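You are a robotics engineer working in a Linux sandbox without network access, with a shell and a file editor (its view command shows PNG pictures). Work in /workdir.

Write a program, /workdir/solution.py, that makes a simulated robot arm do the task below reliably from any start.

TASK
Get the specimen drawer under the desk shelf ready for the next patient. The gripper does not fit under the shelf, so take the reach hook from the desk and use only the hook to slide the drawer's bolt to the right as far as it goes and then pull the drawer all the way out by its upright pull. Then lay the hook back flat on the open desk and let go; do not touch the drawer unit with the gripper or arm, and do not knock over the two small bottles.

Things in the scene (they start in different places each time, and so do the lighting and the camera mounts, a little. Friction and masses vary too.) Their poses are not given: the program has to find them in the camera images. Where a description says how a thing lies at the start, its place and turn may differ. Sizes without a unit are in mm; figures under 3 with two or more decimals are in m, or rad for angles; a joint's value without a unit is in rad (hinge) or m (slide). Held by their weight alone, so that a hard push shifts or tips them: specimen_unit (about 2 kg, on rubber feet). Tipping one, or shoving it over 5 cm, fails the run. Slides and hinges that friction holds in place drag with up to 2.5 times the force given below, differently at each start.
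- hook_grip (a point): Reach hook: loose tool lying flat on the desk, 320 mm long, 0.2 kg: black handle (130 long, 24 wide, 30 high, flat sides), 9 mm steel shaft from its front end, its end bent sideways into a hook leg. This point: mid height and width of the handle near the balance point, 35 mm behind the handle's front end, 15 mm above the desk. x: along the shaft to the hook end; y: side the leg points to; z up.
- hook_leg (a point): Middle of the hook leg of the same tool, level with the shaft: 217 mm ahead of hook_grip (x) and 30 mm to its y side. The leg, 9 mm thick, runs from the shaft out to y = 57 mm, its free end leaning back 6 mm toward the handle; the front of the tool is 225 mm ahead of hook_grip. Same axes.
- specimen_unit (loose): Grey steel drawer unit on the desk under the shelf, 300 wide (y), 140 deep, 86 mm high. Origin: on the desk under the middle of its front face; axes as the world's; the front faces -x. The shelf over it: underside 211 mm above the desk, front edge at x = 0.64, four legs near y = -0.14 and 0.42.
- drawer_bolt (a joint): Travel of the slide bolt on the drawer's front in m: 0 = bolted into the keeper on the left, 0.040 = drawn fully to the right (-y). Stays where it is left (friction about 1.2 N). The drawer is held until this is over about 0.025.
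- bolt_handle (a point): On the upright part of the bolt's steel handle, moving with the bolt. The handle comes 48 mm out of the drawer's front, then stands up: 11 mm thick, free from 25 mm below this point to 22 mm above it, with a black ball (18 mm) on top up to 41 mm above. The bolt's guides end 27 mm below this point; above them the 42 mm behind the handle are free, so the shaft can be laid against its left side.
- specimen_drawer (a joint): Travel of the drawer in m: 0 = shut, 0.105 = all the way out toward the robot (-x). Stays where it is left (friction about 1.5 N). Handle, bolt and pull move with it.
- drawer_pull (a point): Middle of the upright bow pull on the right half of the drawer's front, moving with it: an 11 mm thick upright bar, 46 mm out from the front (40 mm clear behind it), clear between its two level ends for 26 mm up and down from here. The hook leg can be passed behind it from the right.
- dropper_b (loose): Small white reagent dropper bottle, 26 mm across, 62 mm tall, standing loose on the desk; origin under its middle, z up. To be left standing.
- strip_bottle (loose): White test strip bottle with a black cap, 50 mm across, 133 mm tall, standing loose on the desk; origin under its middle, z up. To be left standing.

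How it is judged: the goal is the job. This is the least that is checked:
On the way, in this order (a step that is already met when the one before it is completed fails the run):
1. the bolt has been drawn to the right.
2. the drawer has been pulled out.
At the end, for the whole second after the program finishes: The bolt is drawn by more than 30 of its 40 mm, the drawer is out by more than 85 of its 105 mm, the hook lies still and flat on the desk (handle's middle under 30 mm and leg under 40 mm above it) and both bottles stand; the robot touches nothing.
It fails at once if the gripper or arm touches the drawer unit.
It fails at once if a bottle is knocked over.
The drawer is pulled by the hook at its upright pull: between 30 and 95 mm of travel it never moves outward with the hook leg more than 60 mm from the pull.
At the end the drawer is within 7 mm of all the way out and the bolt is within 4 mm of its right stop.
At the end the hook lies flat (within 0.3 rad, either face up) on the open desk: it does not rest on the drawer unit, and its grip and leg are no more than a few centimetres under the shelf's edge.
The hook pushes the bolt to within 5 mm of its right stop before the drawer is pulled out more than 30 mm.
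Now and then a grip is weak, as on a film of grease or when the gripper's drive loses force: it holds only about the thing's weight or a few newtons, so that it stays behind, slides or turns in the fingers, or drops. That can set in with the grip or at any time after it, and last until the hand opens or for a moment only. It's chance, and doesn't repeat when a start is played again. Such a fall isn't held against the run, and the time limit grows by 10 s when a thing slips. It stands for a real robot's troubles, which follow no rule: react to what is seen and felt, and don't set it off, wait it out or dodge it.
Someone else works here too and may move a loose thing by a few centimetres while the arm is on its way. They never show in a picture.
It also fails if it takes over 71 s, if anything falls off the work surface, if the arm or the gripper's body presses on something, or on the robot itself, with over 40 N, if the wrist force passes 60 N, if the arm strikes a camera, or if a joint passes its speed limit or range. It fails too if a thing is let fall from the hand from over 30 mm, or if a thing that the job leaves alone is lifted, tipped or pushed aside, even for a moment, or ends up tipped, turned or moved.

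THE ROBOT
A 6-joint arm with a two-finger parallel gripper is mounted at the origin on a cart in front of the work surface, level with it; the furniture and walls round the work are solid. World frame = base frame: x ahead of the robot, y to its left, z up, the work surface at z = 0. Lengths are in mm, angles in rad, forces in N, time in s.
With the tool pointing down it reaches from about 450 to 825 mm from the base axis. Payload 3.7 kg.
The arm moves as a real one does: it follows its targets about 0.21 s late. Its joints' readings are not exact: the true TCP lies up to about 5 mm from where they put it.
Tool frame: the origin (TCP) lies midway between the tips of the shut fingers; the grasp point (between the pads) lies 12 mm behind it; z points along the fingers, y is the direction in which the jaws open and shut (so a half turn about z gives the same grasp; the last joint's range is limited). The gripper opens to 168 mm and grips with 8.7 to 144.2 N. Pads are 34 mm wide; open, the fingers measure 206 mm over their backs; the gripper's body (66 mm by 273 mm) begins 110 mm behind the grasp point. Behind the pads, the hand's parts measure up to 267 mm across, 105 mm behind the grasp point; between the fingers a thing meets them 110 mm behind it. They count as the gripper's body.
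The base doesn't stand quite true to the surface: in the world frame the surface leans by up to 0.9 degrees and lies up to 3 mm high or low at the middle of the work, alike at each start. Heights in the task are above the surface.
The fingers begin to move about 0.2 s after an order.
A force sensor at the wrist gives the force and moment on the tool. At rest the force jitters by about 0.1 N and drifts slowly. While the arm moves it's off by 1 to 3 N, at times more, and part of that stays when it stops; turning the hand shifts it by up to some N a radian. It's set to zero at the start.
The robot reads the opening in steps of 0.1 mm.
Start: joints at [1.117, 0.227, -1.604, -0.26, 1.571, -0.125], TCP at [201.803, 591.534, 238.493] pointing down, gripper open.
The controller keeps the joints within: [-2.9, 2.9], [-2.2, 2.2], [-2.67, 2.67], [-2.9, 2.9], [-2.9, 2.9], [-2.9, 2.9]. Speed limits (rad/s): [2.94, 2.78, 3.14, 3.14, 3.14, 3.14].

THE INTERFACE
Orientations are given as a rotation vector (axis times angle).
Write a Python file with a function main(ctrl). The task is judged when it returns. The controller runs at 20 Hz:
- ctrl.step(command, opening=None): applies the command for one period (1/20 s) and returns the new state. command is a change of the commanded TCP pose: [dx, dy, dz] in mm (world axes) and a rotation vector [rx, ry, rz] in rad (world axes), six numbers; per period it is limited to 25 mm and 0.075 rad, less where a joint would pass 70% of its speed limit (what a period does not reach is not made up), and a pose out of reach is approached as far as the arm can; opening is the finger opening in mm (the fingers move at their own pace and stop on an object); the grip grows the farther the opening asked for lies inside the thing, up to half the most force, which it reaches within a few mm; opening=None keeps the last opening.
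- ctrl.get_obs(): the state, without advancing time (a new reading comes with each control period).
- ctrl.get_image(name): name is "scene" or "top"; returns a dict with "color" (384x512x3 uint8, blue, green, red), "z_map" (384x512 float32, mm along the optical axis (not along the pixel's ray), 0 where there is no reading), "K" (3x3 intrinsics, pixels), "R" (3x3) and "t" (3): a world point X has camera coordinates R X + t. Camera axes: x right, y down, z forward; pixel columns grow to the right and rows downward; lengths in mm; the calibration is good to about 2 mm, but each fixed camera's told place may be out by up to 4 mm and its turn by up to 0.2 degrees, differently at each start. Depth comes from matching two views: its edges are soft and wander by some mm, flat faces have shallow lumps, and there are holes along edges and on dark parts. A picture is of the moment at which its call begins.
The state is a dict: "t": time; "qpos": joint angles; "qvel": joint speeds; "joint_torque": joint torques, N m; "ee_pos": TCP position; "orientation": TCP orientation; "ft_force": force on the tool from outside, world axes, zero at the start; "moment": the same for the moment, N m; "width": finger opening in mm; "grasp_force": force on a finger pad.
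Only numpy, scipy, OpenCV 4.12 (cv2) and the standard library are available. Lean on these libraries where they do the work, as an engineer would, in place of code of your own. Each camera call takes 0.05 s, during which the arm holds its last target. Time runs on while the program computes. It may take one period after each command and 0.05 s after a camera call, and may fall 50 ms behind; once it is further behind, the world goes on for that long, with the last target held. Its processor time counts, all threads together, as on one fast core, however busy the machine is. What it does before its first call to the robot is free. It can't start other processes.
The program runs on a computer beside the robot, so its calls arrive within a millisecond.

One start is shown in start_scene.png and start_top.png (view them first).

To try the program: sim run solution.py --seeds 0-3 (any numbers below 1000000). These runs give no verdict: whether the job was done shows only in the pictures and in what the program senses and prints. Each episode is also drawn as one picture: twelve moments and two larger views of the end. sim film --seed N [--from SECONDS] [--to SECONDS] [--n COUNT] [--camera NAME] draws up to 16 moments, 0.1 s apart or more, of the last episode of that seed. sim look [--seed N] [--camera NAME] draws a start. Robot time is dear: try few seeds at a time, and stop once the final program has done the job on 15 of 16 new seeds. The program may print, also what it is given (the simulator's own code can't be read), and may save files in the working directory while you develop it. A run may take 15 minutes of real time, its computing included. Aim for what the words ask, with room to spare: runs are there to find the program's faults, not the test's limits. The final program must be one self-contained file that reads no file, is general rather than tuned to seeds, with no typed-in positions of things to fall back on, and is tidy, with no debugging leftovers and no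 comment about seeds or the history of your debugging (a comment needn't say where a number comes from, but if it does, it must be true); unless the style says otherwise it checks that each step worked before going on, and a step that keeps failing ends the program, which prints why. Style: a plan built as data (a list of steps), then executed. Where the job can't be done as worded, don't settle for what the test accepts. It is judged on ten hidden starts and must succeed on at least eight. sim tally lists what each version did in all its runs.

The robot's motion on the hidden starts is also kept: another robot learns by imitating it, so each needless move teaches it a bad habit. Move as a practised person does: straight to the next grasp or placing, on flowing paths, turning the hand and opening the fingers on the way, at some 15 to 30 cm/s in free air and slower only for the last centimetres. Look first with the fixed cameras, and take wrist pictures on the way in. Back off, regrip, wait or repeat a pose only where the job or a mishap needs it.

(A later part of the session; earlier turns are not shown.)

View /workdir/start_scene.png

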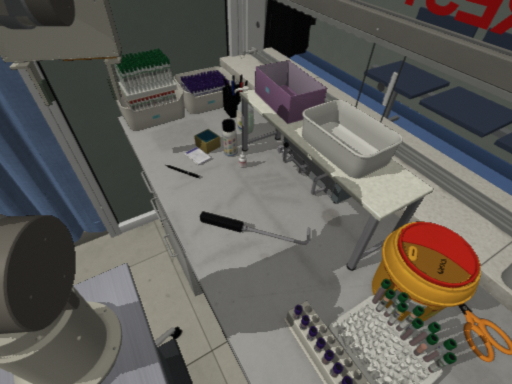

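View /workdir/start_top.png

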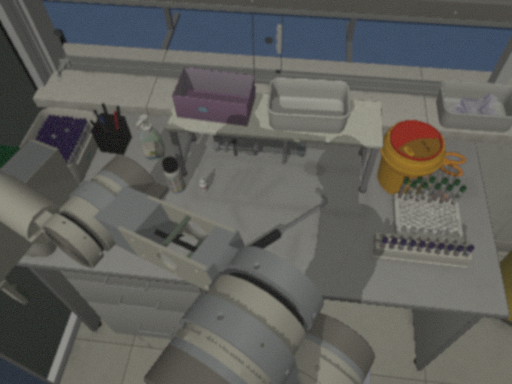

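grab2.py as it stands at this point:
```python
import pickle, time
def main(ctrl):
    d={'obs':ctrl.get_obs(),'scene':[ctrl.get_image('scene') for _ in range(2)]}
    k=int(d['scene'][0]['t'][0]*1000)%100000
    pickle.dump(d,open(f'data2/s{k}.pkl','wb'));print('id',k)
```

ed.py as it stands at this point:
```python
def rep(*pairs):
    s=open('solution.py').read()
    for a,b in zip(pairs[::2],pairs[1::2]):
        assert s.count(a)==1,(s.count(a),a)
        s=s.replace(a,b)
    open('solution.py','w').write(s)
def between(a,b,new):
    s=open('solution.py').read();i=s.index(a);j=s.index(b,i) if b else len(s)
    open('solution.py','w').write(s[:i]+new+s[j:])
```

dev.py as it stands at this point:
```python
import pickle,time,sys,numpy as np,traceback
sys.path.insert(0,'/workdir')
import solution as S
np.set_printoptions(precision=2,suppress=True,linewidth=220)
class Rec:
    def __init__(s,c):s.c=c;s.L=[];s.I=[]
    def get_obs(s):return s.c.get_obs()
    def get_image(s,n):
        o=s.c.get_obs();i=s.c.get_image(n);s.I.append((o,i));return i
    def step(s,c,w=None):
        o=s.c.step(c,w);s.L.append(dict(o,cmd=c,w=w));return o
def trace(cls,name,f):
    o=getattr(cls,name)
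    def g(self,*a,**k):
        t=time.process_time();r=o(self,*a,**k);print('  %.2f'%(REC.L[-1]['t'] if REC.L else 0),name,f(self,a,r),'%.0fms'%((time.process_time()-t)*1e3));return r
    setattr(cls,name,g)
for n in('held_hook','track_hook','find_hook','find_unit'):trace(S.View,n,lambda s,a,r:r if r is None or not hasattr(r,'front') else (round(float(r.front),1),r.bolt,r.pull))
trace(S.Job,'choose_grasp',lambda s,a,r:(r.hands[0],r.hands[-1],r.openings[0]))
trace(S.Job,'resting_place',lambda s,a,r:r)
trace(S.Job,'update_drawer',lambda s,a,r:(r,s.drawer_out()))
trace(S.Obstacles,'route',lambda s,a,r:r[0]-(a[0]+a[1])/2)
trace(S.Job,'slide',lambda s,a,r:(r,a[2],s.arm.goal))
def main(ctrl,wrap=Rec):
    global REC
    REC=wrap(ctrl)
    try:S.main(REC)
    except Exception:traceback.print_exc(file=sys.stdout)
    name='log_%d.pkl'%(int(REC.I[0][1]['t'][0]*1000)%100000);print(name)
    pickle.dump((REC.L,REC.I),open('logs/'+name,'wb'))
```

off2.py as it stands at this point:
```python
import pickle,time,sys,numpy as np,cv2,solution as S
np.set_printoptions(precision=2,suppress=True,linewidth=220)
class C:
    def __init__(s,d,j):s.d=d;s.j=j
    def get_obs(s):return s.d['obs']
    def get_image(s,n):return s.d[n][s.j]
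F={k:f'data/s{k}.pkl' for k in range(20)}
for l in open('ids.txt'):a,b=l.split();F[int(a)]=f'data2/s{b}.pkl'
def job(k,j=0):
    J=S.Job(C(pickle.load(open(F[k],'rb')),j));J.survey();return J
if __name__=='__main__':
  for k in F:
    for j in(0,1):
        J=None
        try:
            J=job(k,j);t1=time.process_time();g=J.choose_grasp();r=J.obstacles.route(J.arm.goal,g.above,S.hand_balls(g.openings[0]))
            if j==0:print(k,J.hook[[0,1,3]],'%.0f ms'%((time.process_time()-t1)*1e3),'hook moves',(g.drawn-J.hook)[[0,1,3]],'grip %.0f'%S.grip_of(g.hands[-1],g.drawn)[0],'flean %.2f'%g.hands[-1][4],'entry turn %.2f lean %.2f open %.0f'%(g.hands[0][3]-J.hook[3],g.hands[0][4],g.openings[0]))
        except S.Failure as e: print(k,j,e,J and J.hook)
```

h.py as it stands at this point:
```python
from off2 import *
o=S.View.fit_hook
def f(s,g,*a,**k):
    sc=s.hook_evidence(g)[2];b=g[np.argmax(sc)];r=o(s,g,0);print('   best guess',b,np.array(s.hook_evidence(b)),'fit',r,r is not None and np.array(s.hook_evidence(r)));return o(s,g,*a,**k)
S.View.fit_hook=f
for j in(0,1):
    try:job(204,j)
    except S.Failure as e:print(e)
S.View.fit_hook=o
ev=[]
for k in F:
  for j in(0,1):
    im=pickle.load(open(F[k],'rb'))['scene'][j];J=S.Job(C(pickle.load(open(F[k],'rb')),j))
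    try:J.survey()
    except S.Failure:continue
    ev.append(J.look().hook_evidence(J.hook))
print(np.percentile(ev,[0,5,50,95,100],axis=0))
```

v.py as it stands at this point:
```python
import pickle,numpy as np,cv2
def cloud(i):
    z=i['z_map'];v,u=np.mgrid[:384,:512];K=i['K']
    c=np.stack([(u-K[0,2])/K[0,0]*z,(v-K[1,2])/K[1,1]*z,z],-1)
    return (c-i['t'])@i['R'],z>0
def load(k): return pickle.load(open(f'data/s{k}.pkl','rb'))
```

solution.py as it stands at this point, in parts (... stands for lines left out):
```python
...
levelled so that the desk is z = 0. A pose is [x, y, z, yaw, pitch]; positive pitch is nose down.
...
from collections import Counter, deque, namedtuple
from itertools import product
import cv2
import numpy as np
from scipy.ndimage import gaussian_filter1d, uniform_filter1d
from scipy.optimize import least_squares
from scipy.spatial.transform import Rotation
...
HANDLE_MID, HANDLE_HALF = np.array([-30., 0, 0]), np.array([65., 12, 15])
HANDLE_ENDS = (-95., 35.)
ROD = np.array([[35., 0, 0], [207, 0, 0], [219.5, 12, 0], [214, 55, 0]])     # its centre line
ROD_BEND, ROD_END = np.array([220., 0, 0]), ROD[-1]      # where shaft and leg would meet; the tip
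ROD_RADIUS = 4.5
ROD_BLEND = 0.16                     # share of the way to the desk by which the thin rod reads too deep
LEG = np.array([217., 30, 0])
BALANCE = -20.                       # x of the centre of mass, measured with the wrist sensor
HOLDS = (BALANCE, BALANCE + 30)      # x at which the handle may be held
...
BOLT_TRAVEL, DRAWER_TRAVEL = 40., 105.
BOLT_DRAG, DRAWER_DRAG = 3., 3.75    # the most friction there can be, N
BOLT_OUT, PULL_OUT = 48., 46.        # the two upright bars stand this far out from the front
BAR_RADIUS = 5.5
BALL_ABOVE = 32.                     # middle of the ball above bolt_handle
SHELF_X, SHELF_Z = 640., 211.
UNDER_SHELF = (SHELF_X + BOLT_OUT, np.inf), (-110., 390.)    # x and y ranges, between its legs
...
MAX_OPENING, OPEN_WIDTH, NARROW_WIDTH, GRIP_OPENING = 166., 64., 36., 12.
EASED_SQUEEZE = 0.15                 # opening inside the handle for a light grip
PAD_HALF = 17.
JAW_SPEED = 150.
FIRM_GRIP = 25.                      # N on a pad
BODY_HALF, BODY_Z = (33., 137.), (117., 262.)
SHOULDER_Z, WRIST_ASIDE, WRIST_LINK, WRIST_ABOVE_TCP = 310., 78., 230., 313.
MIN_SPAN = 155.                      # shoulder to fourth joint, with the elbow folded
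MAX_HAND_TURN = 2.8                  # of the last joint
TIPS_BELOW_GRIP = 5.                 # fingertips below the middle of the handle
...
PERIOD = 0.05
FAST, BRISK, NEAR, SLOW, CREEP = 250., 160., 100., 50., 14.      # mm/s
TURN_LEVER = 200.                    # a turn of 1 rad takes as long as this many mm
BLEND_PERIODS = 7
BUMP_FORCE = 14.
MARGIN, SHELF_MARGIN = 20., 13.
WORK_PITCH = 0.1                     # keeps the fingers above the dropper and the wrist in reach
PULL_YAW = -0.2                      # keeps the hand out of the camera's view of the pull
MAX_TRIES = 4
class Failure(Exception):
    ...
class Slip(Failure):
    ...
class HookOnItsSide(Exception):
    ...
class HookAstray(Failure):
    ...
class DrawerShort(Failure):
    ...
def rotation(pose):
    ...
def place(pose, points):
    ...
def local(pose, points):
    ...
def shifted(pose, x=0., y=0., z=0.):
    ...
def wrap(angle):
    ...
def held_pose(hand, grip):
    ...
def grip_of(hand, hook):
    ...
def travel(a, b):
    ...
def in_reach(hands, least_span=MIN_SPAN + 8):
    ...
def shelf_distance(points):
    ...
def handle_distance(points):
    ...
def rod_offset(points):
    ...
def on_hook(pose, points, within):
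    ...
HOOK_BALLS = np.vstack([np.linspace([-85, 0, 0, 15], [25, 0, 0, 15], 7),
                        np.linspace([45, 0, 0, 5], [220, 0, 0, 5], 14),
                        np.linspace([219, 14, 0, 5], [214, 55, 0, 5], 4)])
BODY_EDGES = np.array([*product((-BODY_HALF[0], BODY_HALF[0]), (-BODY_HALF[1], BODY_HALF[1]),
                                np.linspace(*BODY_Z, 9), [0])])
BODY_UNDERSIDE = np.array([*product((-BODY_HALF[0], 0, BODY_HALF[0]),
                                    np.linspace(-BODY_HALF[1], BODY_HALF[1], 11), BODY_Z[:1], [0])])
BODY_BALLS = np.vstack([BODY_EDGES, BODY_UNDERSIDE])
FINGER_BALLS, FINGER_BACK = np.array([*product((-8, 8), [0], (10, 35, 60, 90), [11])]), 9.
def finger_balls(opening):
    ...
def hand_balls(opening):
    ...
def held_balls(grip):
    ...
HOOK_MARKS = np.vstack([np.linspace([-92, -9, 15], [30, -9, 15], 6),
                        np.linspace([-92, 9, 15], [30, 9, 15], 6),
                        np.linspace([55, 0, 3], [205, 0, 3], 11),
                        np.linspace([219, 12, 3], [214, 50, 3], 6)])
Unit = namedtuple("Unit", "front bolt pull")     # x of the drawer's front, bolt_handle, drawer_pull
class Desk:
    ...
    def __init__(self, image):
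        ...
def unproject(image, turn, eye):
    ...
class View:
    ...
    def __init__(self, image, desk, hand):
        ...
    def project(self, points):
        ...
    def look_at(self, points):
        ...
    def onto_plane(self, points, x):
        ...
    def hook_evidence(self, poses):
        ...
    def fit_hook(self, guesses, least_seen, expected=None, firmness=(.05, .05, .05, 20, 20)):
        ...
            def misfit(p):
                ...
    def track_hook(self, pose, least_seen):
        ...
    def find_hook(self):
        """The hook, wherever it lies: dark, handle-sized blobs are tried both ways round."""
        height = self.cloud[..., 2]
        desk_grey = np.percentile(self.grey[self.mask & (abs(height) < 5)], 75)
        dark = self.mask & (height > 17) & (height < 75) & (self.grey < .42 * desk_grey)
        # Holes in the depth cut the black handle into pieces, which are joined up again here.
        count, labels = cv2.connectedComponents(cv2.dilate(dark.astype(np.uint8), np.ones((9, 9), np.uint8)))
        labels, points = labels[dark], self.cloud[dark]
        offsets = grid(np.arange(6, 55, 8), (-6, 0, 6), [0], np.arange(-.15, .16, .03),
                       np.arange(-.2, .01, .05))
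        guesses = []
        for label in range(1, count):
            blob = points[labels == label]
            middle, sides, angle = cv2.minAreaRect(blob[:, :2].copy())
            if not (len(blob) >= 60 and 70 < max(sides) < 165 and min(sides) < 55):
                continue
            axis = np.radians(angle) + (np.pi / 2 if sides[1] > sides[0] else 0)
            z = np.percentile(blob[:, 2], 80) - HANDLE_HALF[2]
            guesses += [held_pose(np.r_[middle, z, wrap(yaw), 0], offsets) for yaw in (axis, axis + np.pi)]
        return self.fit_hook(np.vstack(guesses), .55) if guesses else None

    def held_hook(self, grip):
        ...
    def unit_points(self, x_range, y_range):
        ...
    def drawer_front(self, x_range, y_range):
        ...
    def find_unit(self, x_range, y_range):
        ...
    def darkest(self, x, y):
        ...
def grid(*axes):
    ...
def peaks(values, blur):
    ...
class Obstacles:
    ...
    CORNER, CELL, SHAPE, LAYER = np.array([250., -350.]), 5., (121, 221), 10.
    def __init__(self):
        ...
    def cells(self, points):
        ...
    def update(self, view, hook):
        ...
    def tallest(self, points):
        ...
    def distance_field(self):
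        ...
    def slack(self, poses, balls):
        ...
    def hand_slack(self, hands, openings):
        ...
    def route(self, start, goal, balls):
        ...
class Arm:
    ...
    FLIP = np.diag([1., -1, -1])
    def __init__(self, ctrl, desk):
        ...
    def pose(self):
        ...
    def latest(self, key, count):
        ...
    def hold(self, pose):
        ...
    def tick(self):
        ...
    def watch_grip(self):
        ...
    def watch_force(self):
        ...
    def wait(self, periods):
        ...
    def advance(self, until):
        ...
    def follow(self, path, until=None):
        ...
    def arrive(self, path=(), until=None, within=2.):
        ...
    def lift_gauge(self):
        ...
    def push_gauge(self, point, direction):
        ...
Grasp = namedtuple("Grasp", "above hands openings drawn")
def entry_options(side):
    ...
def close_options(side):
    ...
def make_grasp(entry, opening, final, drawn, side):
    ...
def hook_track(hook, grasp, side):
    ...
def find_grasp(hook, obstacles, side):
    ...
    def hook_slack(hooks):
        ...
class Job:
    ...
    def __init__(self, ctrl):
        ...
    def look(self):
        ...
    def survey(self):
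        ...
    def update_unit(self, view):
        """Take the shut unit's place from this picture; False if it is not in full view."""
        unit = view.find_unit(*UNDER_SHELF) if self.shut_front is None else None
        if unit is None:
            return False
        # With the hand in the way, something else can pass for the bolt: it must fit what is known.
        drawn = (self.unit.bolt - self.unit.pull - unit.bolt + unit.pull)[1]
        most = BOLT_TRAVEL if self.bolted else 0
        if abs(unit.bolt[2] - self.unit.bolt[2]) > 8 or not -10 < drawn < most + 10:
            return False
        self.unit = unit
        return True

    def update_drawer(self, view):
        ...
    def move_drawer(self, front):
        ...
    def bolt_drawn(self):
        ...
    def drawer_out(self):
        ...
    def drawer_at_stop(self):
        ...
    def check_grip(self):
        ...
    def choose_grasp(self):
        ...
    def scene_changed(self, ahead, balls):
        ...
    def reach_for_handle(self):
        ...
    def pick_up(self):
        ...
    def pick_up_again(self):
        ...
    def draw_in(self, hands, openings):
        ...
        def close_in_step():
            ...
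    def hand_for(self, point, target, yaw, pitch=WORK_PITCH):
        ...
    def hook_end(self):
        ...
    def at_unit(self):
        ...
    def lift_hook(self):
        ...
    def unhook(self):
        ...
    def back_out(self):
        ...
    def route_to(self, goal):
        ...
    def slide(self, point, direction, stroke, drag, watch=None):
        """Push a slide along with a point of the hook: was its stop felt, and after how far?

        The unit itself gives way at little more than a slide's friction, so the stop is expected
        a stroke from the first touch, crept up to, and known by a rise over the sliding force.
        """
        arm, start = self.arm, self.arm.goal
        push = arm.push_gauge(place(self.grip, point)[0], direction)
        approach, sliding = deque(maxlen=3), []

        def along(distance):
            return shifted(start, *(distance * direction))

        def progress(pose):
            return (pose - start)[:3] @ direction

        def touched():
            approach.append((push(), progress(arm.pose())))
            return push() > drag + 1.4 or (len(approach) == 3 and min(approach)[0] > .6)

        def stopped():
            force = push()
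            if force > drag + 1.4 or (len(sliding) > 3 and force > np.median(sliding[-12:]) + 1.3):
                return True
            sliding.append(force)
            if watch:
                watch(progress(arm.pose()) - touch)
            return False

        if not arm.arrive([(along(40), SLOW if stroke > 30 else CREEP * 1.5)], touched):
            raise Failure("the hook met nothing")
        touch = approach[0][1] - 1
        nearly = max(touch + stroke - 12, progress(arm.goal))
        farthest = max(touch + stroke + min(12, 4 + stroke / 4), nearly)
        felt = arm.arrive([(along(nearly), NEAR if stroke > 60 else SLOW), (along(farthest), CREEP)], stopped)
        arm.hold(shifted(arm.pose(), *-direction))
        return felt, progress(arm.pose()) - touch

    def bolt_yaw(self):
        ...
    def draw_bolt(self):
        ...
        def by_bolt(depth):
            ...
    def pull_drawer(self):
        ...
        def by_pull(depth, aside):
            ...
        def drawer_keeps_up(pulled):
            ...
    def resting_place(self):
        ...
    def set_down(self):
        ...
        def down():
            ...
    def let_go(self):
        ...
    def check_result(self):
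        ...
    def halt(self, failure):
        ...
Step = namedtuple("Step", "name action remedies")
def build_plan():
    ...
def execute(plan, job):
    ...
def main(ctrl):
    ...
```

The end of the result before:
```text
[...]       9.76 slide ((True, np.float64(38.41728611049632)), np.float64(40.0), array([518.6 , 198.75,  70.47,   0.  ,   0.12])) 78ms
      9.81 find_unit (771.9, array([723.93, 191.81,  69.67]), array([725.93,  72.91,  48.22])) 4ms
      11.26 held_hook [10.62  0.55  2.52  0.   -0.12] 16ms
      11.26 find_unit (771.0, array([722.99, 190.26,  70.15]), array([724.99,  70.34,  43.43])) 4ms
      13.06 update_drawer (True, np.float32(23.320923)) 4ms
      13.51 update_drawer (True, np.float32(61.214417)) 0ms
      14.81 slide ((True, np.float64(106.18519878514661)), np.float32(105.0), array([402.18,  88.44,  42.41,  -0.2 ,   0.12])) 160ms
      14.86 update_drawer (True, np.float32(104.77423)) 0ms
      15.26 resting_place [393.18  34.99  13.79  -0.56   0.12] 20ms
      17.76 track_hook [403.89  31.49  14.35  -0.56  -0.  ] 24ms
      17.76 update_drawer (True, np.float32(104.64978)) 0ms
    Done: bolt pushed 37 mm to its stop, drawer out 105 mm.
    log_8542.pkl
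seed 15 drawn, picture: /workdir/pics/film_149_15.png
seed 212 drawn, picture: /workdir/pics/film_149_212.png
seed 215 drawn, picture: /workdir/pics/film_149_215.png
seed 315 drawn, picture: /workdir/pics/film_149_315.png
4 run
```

```bash
cd /workdir && cat f.py; python3 f.py 16676 11.3-12.6; sim film --seed 212 --from 4.3 --to 7.0 --n 12 --camera top; sim run grab2.py --seeds 6,7,9,11-14,16-19 2>&1 | grep -E '^seed [0-9]+: |id ' | sed -E 's/: ran.*//' | paste - - | awk '{print $2,$4}' | tr '\n' ';'; python3 -c "
import pickle
for k in (6,11,15):print(k,int(pickle.load(open(f'data/s{k}.pkl','rb'))['scene'][0]['t'][0]*1000)%100000)"
```

```text
import pickle,sys,numpy as np
np.set_printoptions(precision=2,suppress=True,linewidth=220)
L,I=pickle.load(open(f'logs/log_{sys.argv[1]}.pkl','rb'))
for r in sys.argv[2:]:
    a,b=map(float,r.split('-'));print()
    for l in L:
        if a<=l['t']<=b:print('%.2f'%l['t'],l['ee_pos'].round(1),l['cmd'][:3].round(1),l['ft_force'].round(1),l['moment'],round(l['width'],1),round(l['grasp_force']))

11.33 [504.4  24.7  70.1] [0.  5.6 0.1] [ 0.7 -1.2 -1.2] [-0.21 -0.45 -0.01] 23.8 72
11.38 [506.1  28.6  70.3] [0.  5.6 0.1] [ 1.3 -1.9 -2.3] [-0.2  -0.43 -0.01] 23.8 72
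11.43 [507.4  33.1  70.6] [0.  5.  0.1] [ 1.2 -1.4 -1.9] [-0.18 -0.41 -0.  ] 23.8 72
11.48 [508.2  38.1  70.9] [-0.4  4.9  0.1] [ 0.2 -1.  -1.7] [-0.14 -0.39 -0.01] 23.8 72
11.53 [508.7  43.3  71.3] [-0.7  4.1  0.1] [ 0.6 -0.1 -1.2] [-0.11 -0.37 -0.01] 23.8 72
11.58 [508.9  48.4  71.5] [-1.1  3.4  0.1] [ 0.8 -0.3 -0.5] [-0.07 -0.39 -0.01] 23.8 72
11.63 [508.8  53.3  71.6] [-1.4  2.7  0.1] [ 0.7  0.2 -1.1] [-0.05 -0.4  -0.02] 23.8 72
11.68 [508.4  57.7  71.7] [-1.8  2.   0. ] [ 0.3 -0.4 -1.3] [-0.05 -0.34 -0.03] 23.8 72
11.73 [507.9  61.5  71.6] [-2.1  1.3  0. ] [ 1.  -0.6 -1.1] [-0.03 -0.44 -0.03] 23.8 72
11.78 [506.7  64.7  71.4] [-2.5  0.6  0. ] [ 1.1  0.1 -1.8] [-0.02 -0.42 -0.03] 23.8 72
11.83 [505.   67.2  71.2] [-2.5 -0.   0. ] [ 0.8  0.3 -1.3] [-0.02 -0.4  -0.03] 23.8 72
11.88 [503.1  69.   71.1] [-2.5 -0.   0. ] [ 0.4 -0.2 -1.7] [-0.04 -0.39 -0.02] 23.8 72
11.93 [501.   70.2  71.2] [-2.5 -0.   0. ] [-0.  -0.1 -2. ] [-0.05 -0.36 -0.02] 23.8 72
11.98 [498.8  70.9  71.5] [-2.5 -0.   0. ] [-0.4 -0.1 -1.4] [-0.07 -0.36 -0.03] 23.8 72
12.03 [496.6  71.2  71.7] [-2.5 -0.   0. ] [-0.2 -0.2 -1.4] [-0.09 -0.36 -0.01] 23.8 72
12.08 [494.4  71.3  71.9] [-2.5 -0.   0. ] [ 6.2 -0.4 -4.3] [-0.2  -2.14 -0.02] 23.8 72
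12.13 [492.4  71.4  72.3] [-2.9 -0.   0. ] [ 4.1 -0.8 -2.3] [-0.16 -1.41 -0.01] 23.8 72
12.18 [490.1  71.5  72.5] [-3.2 -0.   0. ] [ 4.6 -1.4 -1.8] [-0.19 -1.42 -0.04] 23.8 72
12.23 [487.4  71.6  72.4] [-3.6 -0.   0. ] [ 4.6 -1.  -1.7] [-0.24 -1.48 -0.07] 23.8 72
12.28 [484.6  71.7  72.3] [-3.9 -0.   0. ] [ 4.2 -0.8 -1.7] [-0.32 -1.57 -0.11] 23.8 72
12.33 [481.5  71.8  72.2] [-4.3 -0.   0. ] [ 3.3 -1.5 -1.2] [-0.34 -1.64 -0.13] 23.8 72
12.38 [478.1  71.9  72.1] [-4.6 -0.   0. ] [ 4.9 -1.5 -1.1] [-0.35 -1.71 -0.12] 23.8 72
12.43 [474.3  72.   72. ] [-5. -0.  0.] [ 4.6 -1.1 -0.9] [-0.32 -1.71 -0.11] 23.8 72
12.53 [466.1  72.3  72.1] [-5. -0.  0.] [ 3.5 -1.4 -1.5] [-0.33 -1.43 -0.12] 23.8 72
12.58 [462.5  72.4  72.3] [-5. -0.  0.] [ 3.4 -0.7 -1.4] [-0.28 -1.4  -0.13] 23.8 72
picture: /workdir/pics/part_4_212.png
6 14817;7 19714;9 25517;11 23678;12 7417;13 6374;14 9596;16 11441;17 11355;18 16863;19 7775;6 14817
11 11379
15 6374
```

```bash
cd /workdir && python3 - <<'E'
from ed import *
rep("        touch = approach[0][1] - 1\n","        touch = next(distance for force, distance in approach if force > .6) - 1\n")
E
sim run dev.py --seeds 13,10 2>&1 | cut -c1-200 | grep -v route
```

View /workdir/pics/part_4_212.png

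```text
seed 13: ran (20.87 s, 0.07 s of it while the program computed)
  peaks (forces smoothed over 0.04 s; joint_speed as a share of its limit): {'wrist_N': 24.16, 'joint_speed': 0.36}; upsets: ['reach_hook was moved 32 mm at 3.1 s']
  printed:
      0.00 find_hook [600.06 129.97  14.83  -1.88   0.  ] 35ms
      0.00 find_unit (750.2, array([702.2 , 261.75,  70.87]), array([704.2 , 106.32,  49.27])) 9ms
      0.00 choose_grasp (array([598.29, 203.44,  19.35,  -2.54,   0.55]), array([550.51, 191.65,  13.4 ,  -2.58,   0.2 ]), np.float64(161.69029581245982)) 52ms
      1.92 track_hook [598.2  130.06  15.23  -1.86   0.01] 36ms
      4.07 track_hook [579.98 103.36  15.14  -1.86   0.  ] 36ms
      4.17 choose_grasp (array([543.77, 153.06,  19.35,  -2.08,   0.55]), array([512.6 , 155.18,  13.4 ,  -2.12,   0.2 ]), np.float64(159.65878784954705)) 56ms
      4.37 track_hook [580.47 102.91  14.1   -1.86  -0.  ] 28ms
      4.67 track_hook [581.78 103.89  13.63  -1.87  -0.01] 36ms
      5.02 track_hook [580.41 103.43  13.54  -1.86  -0.01] 32ms
      8.22 find_unit (749.9, array([701.89, 251.01,  76.55]), array([703.89, 106.14,  48.83])) 4ms
      9.62 held_hook [12.3  -0.84  2.18  0.   -0.22] 12ms
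      9.62 find_unit (750.4, array([702.42, 262.2 ,  70.27]), array([704.42, 105.99,  50.1 ])) 4ms
      11.77 slide ((True, np.float64(34.8127029574639)), np.float64(40.0), array([494.98, 234.59,  71.  ,   0.  ,   0.22])) 91ms
      11.82 find_unit (750.0, array([702.01, 227.07,  70.91]), array([704.01, 105.97,  49.53])) 8ms
      13.27 held_hook [12.61  0.8   3.    0.   -0.21] 16ms
      13.27 find_unit None 4ms
      15.12 update_drawer (True, np.float32(25.784363)) 5ms
      15.57 update_drawer (True, np.float32(62.997375)) 4ms
      16.77 slide ((True, np.float64(104.86755704184412)), np.float32(105.0), array([378.38, 124.05,  51.29,  -0.2 ,   0.22])) 181ms
      16.82 update_drawer (True, np.float32(104.820984)) 4ms
      17.22 resting_place [384.38  70.88  14.75  -0.32   0.21] 24ms
      19.52 track_hook [399.04  67.86  14.21  -0.32  -0.  ] 44ms
      19.52 update_drawer (True, np.float32(105.00958)) 4ms
    Done: bolt pushed 35 mm to its stop, drawer out 105 mm.
    log_6374.pkl
seed 10: ran (20.45 s, 0.1 s of it while the program computed)
  peaks (forces smoothed over 0.04 s; joint_speed as a share of its limit): {'wrist_N': 22.54, 'joint_speed': 0.45}
  printed:
      0.00 find_hook [531.11 -89.27  14.38   1.96   0.  ] 80ms
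      0.00 find_unit (759.6, array([711.61, 203.06,  69.7 ]), array([713.61,  40.26,  48.98])) 4ms
      0.00 choose_grasp (array([494.92, -93.12,  11.7 ,   1.96,   0.1 ]), array([497.54, -98.33,  10.  ,   2.29,   0.  ]), np.float64(116.0)) 48ms
      1.65 track_hook [531.08 -89.13  14.73   1.95   0.  ] 35ms
      3.25 track_hook [529.8  -84.83  14.53   1.96   0.  ] 36ms
      3.60 track_hook [529.94 -84.42  15.     1.96  -0.  ] 28ms
      6.75 find_unit None 4ms
      8.40 held_hook [-19.54   3.01   5.46   0.    -0.  ] 16ms
      8.40 find_unit (759.4, array([711.41, 202.76,  70.05]), array([713.41,  39.65,  47.63])) 8ms
      10.90 slide ((True, np.float64(39.84164011329625)), np.float64(40.0), array([536.41, 166.25,  84.09,   0.  ,   0.1 ])) 97ms
      10.95 find_unit (759.6, array([711.59, 155.45,  73.11]), array([713.59,  39.82,  48.03])) 8ms
      12.45 held_hook [-23.07   2.82   4.95   0.    -0.  ] 16ms
      12.45 find_unit None 4ms
      14.40 update_drawer (True, np.float32(23.084534)) 4ms
      14.85 update_drawer (True, np.float32(62.854614)) 4ms
      16.15 slide ((True, np.float64(106.2111189784602)), np.float32(105.0), array([419.27,  48.69,  61.98,  -0.2 ,   0.1 ])) 177ms
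      16.20 update_drawer (True, np.float32(105.97131)) 4ms
      16.60 resting_place [425.27  15.5    9.98  -0.56   0.  ] 23ms
      19.10 track_hook [409.16  29.12  14.49  -0.55  -0.  ] 28ms
      19.10 update_drawer (True, np.float32(106.00708)) 4ms
    Done: bolt pushed 47 mm to its stop, drawer out 106 mm.
    log_11379.pkl
seed 10 drawn, picture: /workdir/pics/film_162_10.png
seed 13 drawn, picture: /workdir/pics/film_162_13.png
2 run
```

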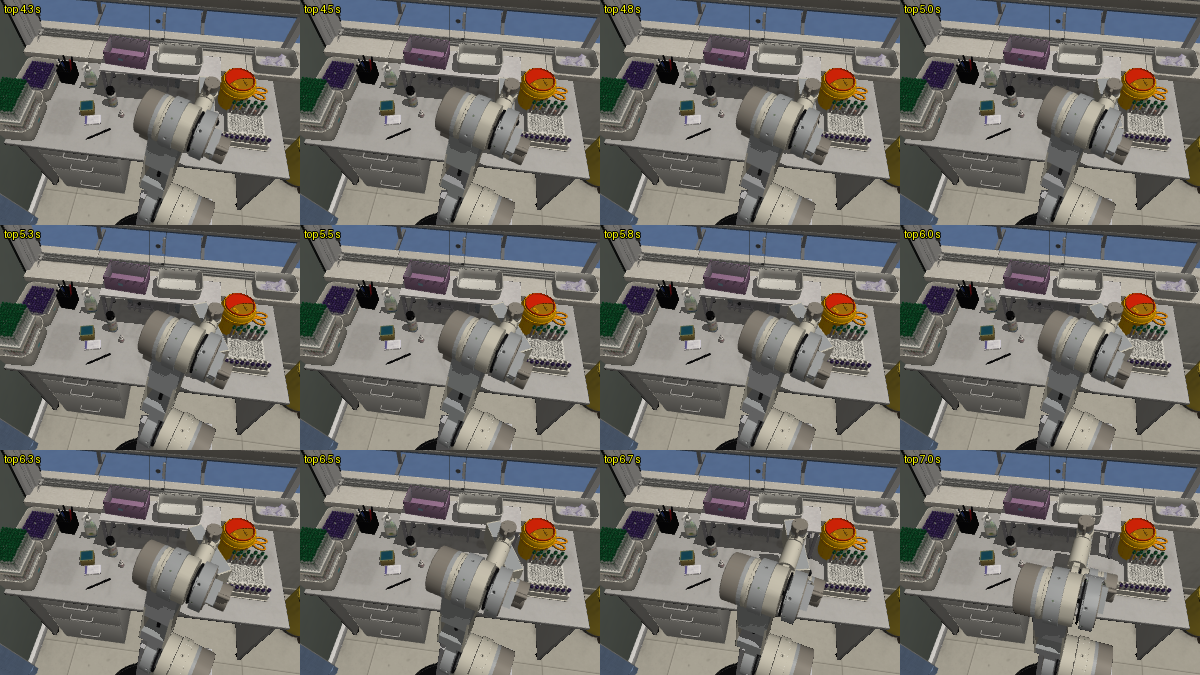

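```bash
cd /workdir && python3 - <<'E'
import pickle,numpy as np
for i,(a,b) in {32671:(4.3,7.1),21398:(4.8,7.8),11379:(4.2,6.7),6374:(5.3,8.2),4451:(4,7)}.items():
    L,I=pickle.load(open(f'logs/log_{i}.pkl','rb'));F=np.array([o['ft_force'] for o in L if a<o['t']<b]);print(i,abs(F-F[0]).max(0).round(1))
from ed import *
rep("""        most = BOLT_TRAVEL if self.bolted else 0
""","""        most = BOLT_TRAVEL + 4 if self.bolted else 10
""","drawn < most + 10:","drawn < most:")
E
awk 'length>112' solution.py; python3 -m pyflakes solution.py 2>/dev/null; sim run solution.py --seeds 400-407 2>&1 | cut -c1-200
```

```text
32671 [8.5 3.1 5.9]
21398 [ 3.   1.9 11.4]
11379 [1.9 2.5 3.5]
6374 [ 3.7  2.  12.8]
4451 [1.3 1.3 5.5]
seed 400: ran (18.11 s, 0.11 s of it while the program computed)
  peaks (forces smoothed over 0.04 s; joint_speed as a share of its limit): {'wrist_N': 27.44, 'joint_speed': 0.4}
  printed:
    Done: bolt pushed 36 mm to its stop, drawer out 105 mm.
seed 401: ran (18.83 s, 0.08 s of it while the program computed)
  peaks (forces smoothed over 0.04 s; joint_speed as a share of its limit): {'wrist_N': 22.78, 'joint_speed': 0.38}; upsets: ['reach_hook was moved 19 mm at 2.7 s']
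  printed:
    Done: bolt pushed 38 mm to its stop, drawer out 105 mm.
seed 402: ran (19.62 s, 0.07 s of it while the program computed)
  peaks (forces smoothed over 0.04 s; joint_speed as a share of its limit): {'wrist_N': 25.9, 'joint_speed': 0.41}; upsets: ['reach_hook was moved 20 mm at 2.1 s']
  printed:
    Done: bolt pushed 37 mm to its stop, drawer out 105 mm.
seed 403: ran (19.77 s, 0.07 s of it while the program computed)
  peaks (forces smoothed over 0.04 s; joint_speed as a share of its limit): {'wrist_N': 20.64, 'joint_speed': 0.42}; upsets: ['reach_hook was moved 28 mm at 2.5 s']
  printed:
    Done: bolt pushed 37 mm to its stop, drawer out 105 mm.
seed 404: ran (20.84 s, 0.09 s of it while the program computed)
  peaks (forces smoothed over 0.04 s; joint_speed as a share of its limit): {'wrist_N': 11.57, 'joint_speed': 0.45}; upsets: ['reach_hook was moved 27 mm at 3.0 s']
  printed:
    Done: bolt pushed 40 mm to its stop, drawer out 104 mm.
seed 405: ran (1.5 s)
  peaks (forces smoothed over 0.04 s; joint_speed as a share of its limit): {'wrist_N': 0.03, 'joint_speed': 0.0}
  printed:
    Trying again to find the hook and the drawer: the hook is not seen.
    Trying again to find the hook and the drawer: the hook is not seen.
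    Trying again to find the hook and the drawer: the hook is not seen.
    Stopped: could not find the hook and the drawer: the hook is not seen.
seed 406: ran (18.0 s, 0.1 s of it while the program computed)
  peaks (forces smoothed over 0.04 s; joint_speed as a share of its limit): {'wrist_N': 10.71, 'joint_speed': 0.33}
  printed:
    Done: bolt pushed 37 mm to its stop, drawer out 104 mm.
seed 407: ran (18.98 s, 0.08 s of it while the program computed)
  peaks (forces smoothed over 0.04 s; joint_speed as a share of its limit): {'wrist_N': 25.35, 'joint_speed': 0.41}
  printed:
    Done: bolt pushed 38 mm to its stop, drawer out 104 mm.
seed 400 drawn, picture: /workdir/pics/film_170_400.png
seed 401 drawn, picture: /workdir/pics/film_170_401.png
seed 402 drawn, picture: /workdir/pics/film_170_402.png
seed 403 drawn, picture: /workdir/pics/film_170_403.png
seed 404 drawn, picture: /workdir/pics/film_170_404.png
seed 406 drawn, picture: /workdir/pics/film_170_406.png
seed 407 drawn, picture: /workdir/pics/film_170_407.png
8 run
```

```bash
cd /workdir && sim run grab2.py --seeds 405 2>&1 | grep -E '^seed [0-9]+: |id ' | sed -E 's/: ran.*//' | paste - - | awk '{print $2,$4}' >> ids.txt; cat > h3.py <<'E'
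from off2 import *
d=pickle.load(open(F[405],'rb'));im=d['scene'][0];desk=S.Desk(im);a=S.Arm(C(d,0),desk);v=S.View(im,desk,a.pose())
height=v.cloud[...,2];dg=np.percentile(v.grey[v.mask&(abs(height)<5)],75)
dark=v.mask&(height>17)&(height<75)&(v.grey<.42*dg)
n,l=cv2.connectedComponents(cv2.dilate(dark.astype('u1'),np.ones((9,9),'u1')))
for i in range(1,n):
    b=v.cloud[(l==i)&dark];m,s,_=cv2.minAreaRect(b[:,:2].copy())
    if len(b)>20:print(len(b),np.array(m),np.array(s),dg)
c=im['color'].copy();c[im['z_map']==0]=(255,0,0);c[dark]=(0,0,255);cv2.imwrite('a.png',cv2.resize(np.hstack([im['color'],c]),None,fx=1.5,fy=1.5))
E
python3 h3.py; python3 f.py 32671 4.3-7.1 | cut -c1-100
```

View /workdir/a.png

```text
186 [704.18 573.68] [292.01  46.37] 173.0
241 [539.2  507.84] [67.48 81.43] 173.0
803 [746.5  117.72] [ 77.79 325.73] 173.0
501 [ 621.53 -119.13] [112.55 140.48] 173.0
475 [ 649.22 -269.48] [105.63 160.31] 173.0
275 [ 449.94 -263.13] [ 50.64 163.35] 173.0

4.33 [483.7 -85.8  16. ] [-0.   0.  -0.9] [ 0.1 -0.   0.3] [-0.05 -0.04 -0.01] 166.0 0
4.38 [483.5 -85.8  13.5] [-0.   0.  -0.4] [ 0.7  0.3 -0.3] [-0.04 -0.04  0.01] 166.0 0
4.42 [483.4 -85.8  11.6] [ 0.1 -0.3 -0. ] [-0.3  0.7 -0.3] [-0.06 -0.03 -0.01] 166.0 0
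4.47 [483.4 -85.8  10.2] [ 0.1 -0.7 -0. ] [-0.4  0.6 -0.7] [-0.04 -0.04 -0.01] 166.0 0
4.53 [483.4 -85.9   9.4] [ 0.2 -1.  -0. ] [ 0.   0.3 -0.7] [-0.03 -0.02 -0.02] 166.0 0
4.58 [483.6 -86.2   9. ] [ 0.2 -1.2 -0. ] [-0.2  0.3 -0.5] [-0.02 -0.04 -0.01] 166.0 0
4.62 [483.6 -86.6   8.8] [ 0.3 -1.5 -0. ] [-0.3  0.1 -0.2] [-0.02 -0.05 -0.01] 166.0 0
4.67 [483.5 -87.3   8.5] [ 0.4 -1.7 -0. ] [-0.2  0.3 -0.5] [ 0.01 -0.01 -0.01] 165.3 0
4.72 [483.5 -88.2   8.4] [ 0.4 -1.9 -0. ] [ 0.   0.7 -0.5] [-0.02 -0.   -0.02] 163.8 0
4.78 [483.9 -89.5   8.4] [ 0.5 -1.7 -0. ] [ 0.3  0.5 -0.2] [-0.02 -0.02 -0.01] 161.5 0
4.83 [484.5 -91.1   8.6] [ 0.5 -1.6 -0. ] [-0.4 -0.1 -0.4] [-0.03 -0.02 -0.02] 158.1 0
4.88 [485.1 -92.8   8.7] [ 0.5 -1.3 -0. ] [ 0.1 -0.3 -0.1] [-0.05 -0.05 -0.01] 154.0 0
4.92 [485.5 -94.5   8.7] [ 0.5 -1.1 -0. ] [ 0.   0.2 -0.2] [ 0.03 -0.09  0.01] 148.9 0
4.97 [486.  -96.1   8.7] [ 0.5 -0.9 -0. ] [-0.7 -0.  -0.4] [-0.04 -0.09 -0.01] 142.9 0
5.03 [486.4 -97.5   8.6] [ 0.5 -0.7 -0. ] [ 0.1 -0.7 -0.2] [-0.04 -0.09 -0.  ] 136.2 0
5.08 [486.9 -98.8   8.6] [ 0.5 -0.5 -0. ] [-0.2 -0.6 -0.1] [-0.05 -0.08 -0.01] 129.1 0
5.12 [487.4 -99.9   8.6] [ 0.4 -0.2 -0. ] [ 0.2 -0.6 -0.1] [-0.04 -0.1  -0.01] 121.9 0
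5.17 [ 487.9 -100.8    8.5] [ 0.4  0.  -0. ] [ 0.4 -0.5 -0.1] [-0.07 -0.09 -0.01] 114.6 0
5.22 [ 488.3 -101.5    8.5] [ 0.3  0.2 -0. ] [ 0.2 -0.2  0.4] [-0.08 -0.09 -0.02] 107.2 0
5.28 [ 488.8 -101.9    8.5] [0.3 0.3 0. ] [-0.2  0.5 -0.1] [-0.08 -0.1  -0.01] 99.7 0
5.33 [ 489.2 -102.2    8.5] [0.2 0.4 0. ] [ 0.4 -0.   0.5] [-0.08 -0.09 -0.02] 92.3 0
5.38 [ 489.5 -102.3    8.5] [0.2 0.4 0. ] [0.1 0.  0.1] [-0.04 -0.09 -0.01] 84.8 0
5.42 [ 489.8 -102.4    8.5] [0.1 0.4 0. ] [-0.  -0.4 -0. ] [-0.06 -0.11 -0.02] 77.2 0
5.47 [ 490.  -102.4    8.5] [0.1 0.3 0. ] [-0.5  0.3 -0.1] [-0.06 -0.15 -0.01] 69.6 0
5.53 [ 490.2 -102.2    8.5] [0.  0.2 0. ] [-0.2  0.4 -0.5] [-0.02 -0.12  0.  ] 61.9 0
5.58 [ 490.3 -102.     8.5] [0.  0.1 0. ] [-0.2  0.2 -0.2] [-0.01 -0.12 -0.01] 54.2 0
5.62 [ 490.4 -101.7    8.5] [0. 0. 0.] [ 0.3 -0.1 -0.2] [-0.   -0.13 -0.  ] 46.4 0
5.67 [ 490.5 -101.4    8.4] [0. 0. 0.] [-0.2  0.2 -0.5] [ 0.01 -0.14 -0.  ] 38.5 0
5.72 [ 490.6 -101.1    8.4] [0. 0. 0.] [ 0.1  0.5 -0.3] [ 0.03 -0.16  0.  ] 30.8 0
5.78 [ 490.7 -101.     8.4] [0. 0. 0.] [-8.4  3.   6.2] [-0.25  2.64 -1.54] 23.8 71
5.83 [ 490.8 -101.     8.4] [0. 0. 0.] [-0.7 -0.3  1.4] [-0.32 -0.04 -0.06] 23.8 72
5.88 [ 490.9 -100.9    8.4] [ 0.  -0.   1.1] [-1.3 -0.8  3.2] [-0.4   0.08 -0.08] 23.8 72
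5.92 [ 490.9 -100.8    8.4] [ 0.  -0.   2.3] [-0.6 -0.9  4.5] [-0.52 -0.09 -0.08] 23.8 72
5.97 [ 490.9 -100.8    8.4] [ 0.  -0.   3.4] [ 0.9 -1.3  4.5] [-0.59 -0.51 -0.03] 23.8 72
6.03 [ 490.3 -100.5    8.5] [-0.1  1.1  4.3] [ 0.5 -0.5  1.8] [-0.46 -0.49  0.02] 23.8 72
6.08 [ 489.4 -100.     9.2] [-0.1  2.3  4.7] [-0.8  0.1 -3.6] [ 0.02  0.01 -0.02] 23.8 72
6.12 [488.8 -99.5  11.1] [-0.2  3.4  5. ] [-1.3  0.3 -4.4] [-0.02  0.05  0.  ] 23.8 72
6.17 [488.9 -98.7  14.5] [-0.3  4.6  5.4] [-1.2 -0.8 -3.1] [-0.06  0.03 -0.01] 23.8 72
6.22 [489.5 -97.3  19.1] [-0.4  5.8  4.6] [-1.3 -0.8 -3.2] [-0.09  0.01 -0.  ] 23.8 72
6.28 [490.4 -95.   24.5] [-0.5  7.   3.8] [-0.4 -0.8 -3. ] [-0.13 -0.05 -0.01] 23.8 72
6.33 [491.1 -91.6  30. ] [-0.6  8.1  3. ] [-0.  -0.8 -2.3] [-0.11 -0.06  0.  ] 23.8 72
6.38 [491.4 -87.1  35. ] [-0.6  8.1  2.5] [-0.6 -1.1 -1.3] [-0.11 -0.04  0.  ] 23.8 72
6.42 [491.3 -81.4  39.5] [-0.6  8.1  2.5] [-0.3 -0.8 -1.5] [-0.09 -0.02 -0.01] 23.8 72
6.47 [491.1 -74.8  43.3] [-0.6  8.1  2.5] [ 0.1 -0.7 -1.6] [-0.04 -0.02 -0.01] 23.8 72
6.53 [490.6 -67.4  46.5] [-0.6  8.1  2.5] [-1.4 -0.1 -1.8] [-0.   -0.   -0.01] 23.8 72
6.58 [490.  -59.6  49.3] [-0.6  8.1  2.5] [-0.2 -0.5 -1.6] [ 0.03  0.   -0.01] 23.8 72
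6.62 [489.3 -51.6  51.8] [-0.6  8.1  2.5] [-0.3  0.2 -1.7] [ 0.06  0.   -0.  ] 23.8 72
6.67 [488.6 -43.5  54.2] [-0.6  8.1  2.5] [-0.8  0.4 -1.9] [ 0.07 -0.   -0.01] 23.8 72
6.72 [487.9 -35.3  56.7] [-0.6  8.1  2.5] [-0.1  0.3 -2.3] [ 0.08 -0.01 -0.01] 23.8 72
6.78 [487.3 -27.2  59.1] [-0.6  8.1  2.5] [-1.1  0.9 -1.8] [ 0.1  -0.01 -0.01] 23.8 72
6.83 [486.7 -19.1  61.6] [-0.6  8.1  2.5] [ 0.1 -0.6 -2. ] [ 0.09 -0.03 -0.01] 23.8 72
6.88 [485.8 -10.9  63.9] [-0.6  8.1  2.5] [ 0.2 -0.3 -2.4] [ 0.1  -0.08  0.  ] 23.8 72
6.92 [484.6  -2.6  65.9] [-0.6  8.1  2.5] [ 0.2 -0.2 -1.9] [ 0.12 -0.02  0.  ] 23.8 72
6.97 [483.7   5.6  68.1] [-0.6  8.1  2.5] [-0.3  0.3 -1.3] [ 0.13 -0.01  0.  ] 23.8 72
7.03 [483.   13.7  70.5] [-0.6  8.1  2.5] [ 0.1 -0.  -0.3] [ 0.14 -0.05 -0.01] 23.8 72
7.08 [482.5  21.9  73. ] [-0.6  8.1  2.5] [ 0.1 -0.5 -1.1] [ 0.13 -0.06 -0.01] 23.8 72
```

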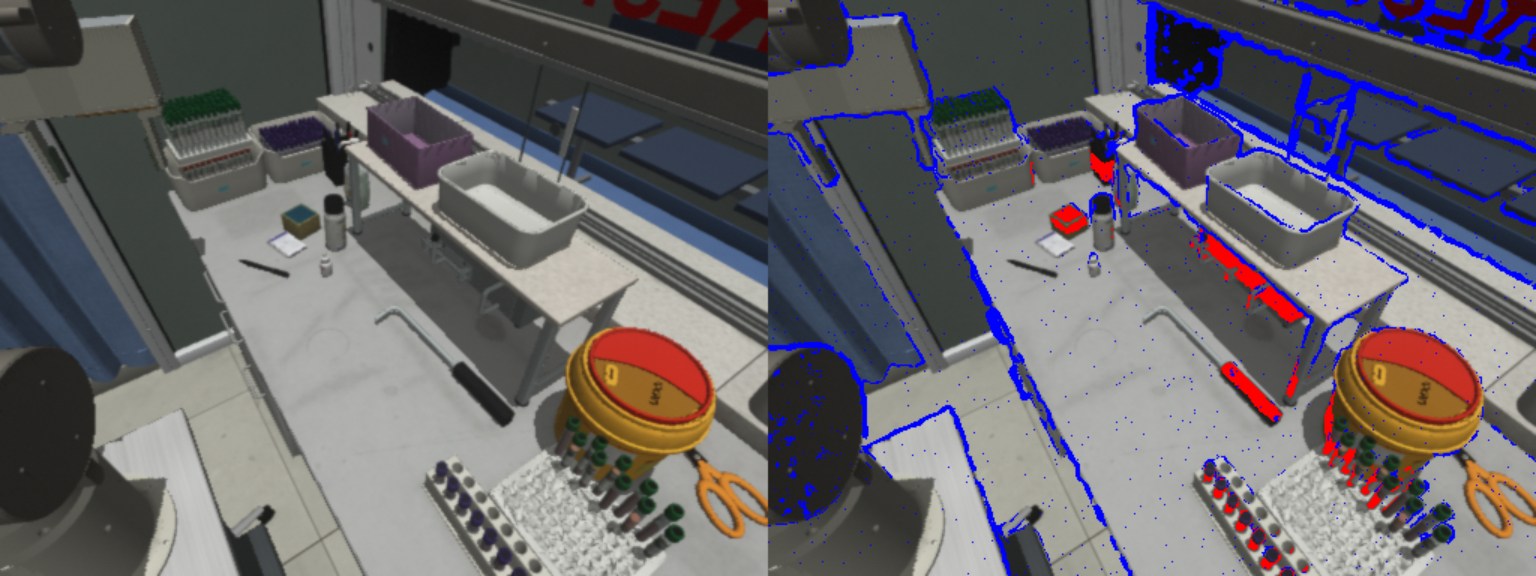

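```bash
cd /workdir && python3 - <<'E'
from ed import *
between("        # Holes in the depth cut","        offsets = grid(np.arange(6, 55, 8)",'''        points, blobs = self.cloud[dark], []
        for bridge in (1, 9):        # holes in the depth can cut the black handle into pieces
            count, labels = cv2.connectedComponents(cv2.dilate(np.uint8(dark), np.ones((bridge, bridge))))
            labels = labels[dark]
            blobs += [points[labels == label] for label in range(1, count)]
''')
rep("""        for label in range(1, count):
            blob = points[labels == label]
""","""        for blob in blobs:
""")
E
python3 off2.py | grep -v 'flean 0.00 entry turn 0.00 lean 0.00'; python3 h.py | tail -5
```

```text
6 [551.74  15.55   1.65] 46 ms hook moves [-64.81  -4.9    0.  ] grip 20 flean 0.10 entry turn 0.00 lean 0.40 open 166
7 [539.01  80.22   2.16] 69 ms hook moves [-45.79 -30.46   0.  ] grip 20 flean 0.10 entry turn 0.00 lean 0.10 open 156
11 [531.11 -89.27   1.96] 56 ms hook moves [-26.99 -16.59   0.33] grip -10 flean 0.00 entry turn 0.00 lean 0.10 open 116
14 [535.61  99.09   2.15] 55 ms hook moves [-41.76 -27.5    0.  ] grip 20 flean 0.10 entry turn 0.00 lean 0.10 open 146
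15 [600.06 129.97  -1.88] 68 ms hook moves [-66.43  50.95  -0.7 ] grip 19 flean 0.20 entry turn -0.66 lean 0.55 open 162
209 [543.32 -67.94   1.82] 49 ms hook moves [-55.24 -19.74   0.18] grip 20 flean 0.10 entry turn 0.00 lean 0.20 open 156
215 [574.25 -84.2    1.6 ] 49 ms hook moves [-59.03 -22.26   0.67] grip 19 flean 0.20 entry turn 0.66 lean 0.55 open 102
300 [537.11  79.26   1.94] 56 ms hook moves [-51.23 -20.     0.  ] grip 20 flean 0.10 entry turn 0.00 lean 0.10 open 156
313 [570.74 108.42   1.43] 42 ms hook moves [-78.65  26.    -0.36] grip 20 flean 0.00 entry turn -0.44 lean -0.40 open 164
315 [572.62 147.68   1.82] 45 ms hook moves [-87.28 -21.96   0.  ] grip 20 flean 0.10 entry turn 0.22 lean 0.55 open 160
335 [571.16 -13.28   2.25] 48 ms hook moves [-62.47 -49.97   0.  ] grip 19 flean 0.20 entry turn 0.00 lean 0.40 open 166
405 0 there is no room to take the handle [596.5  -73.42  13.77   1.62   0.  ]
405 1 there is no room to take the handle [596.16 -73.04  13.55   1.61   0.  ]
[[0.9  0.   0.73]
 [0.93 0.   0.77]
 [0.97 0.03 0.86]
 [1.   0.07 0.93]
 [1.   0.1  0.94]]
```

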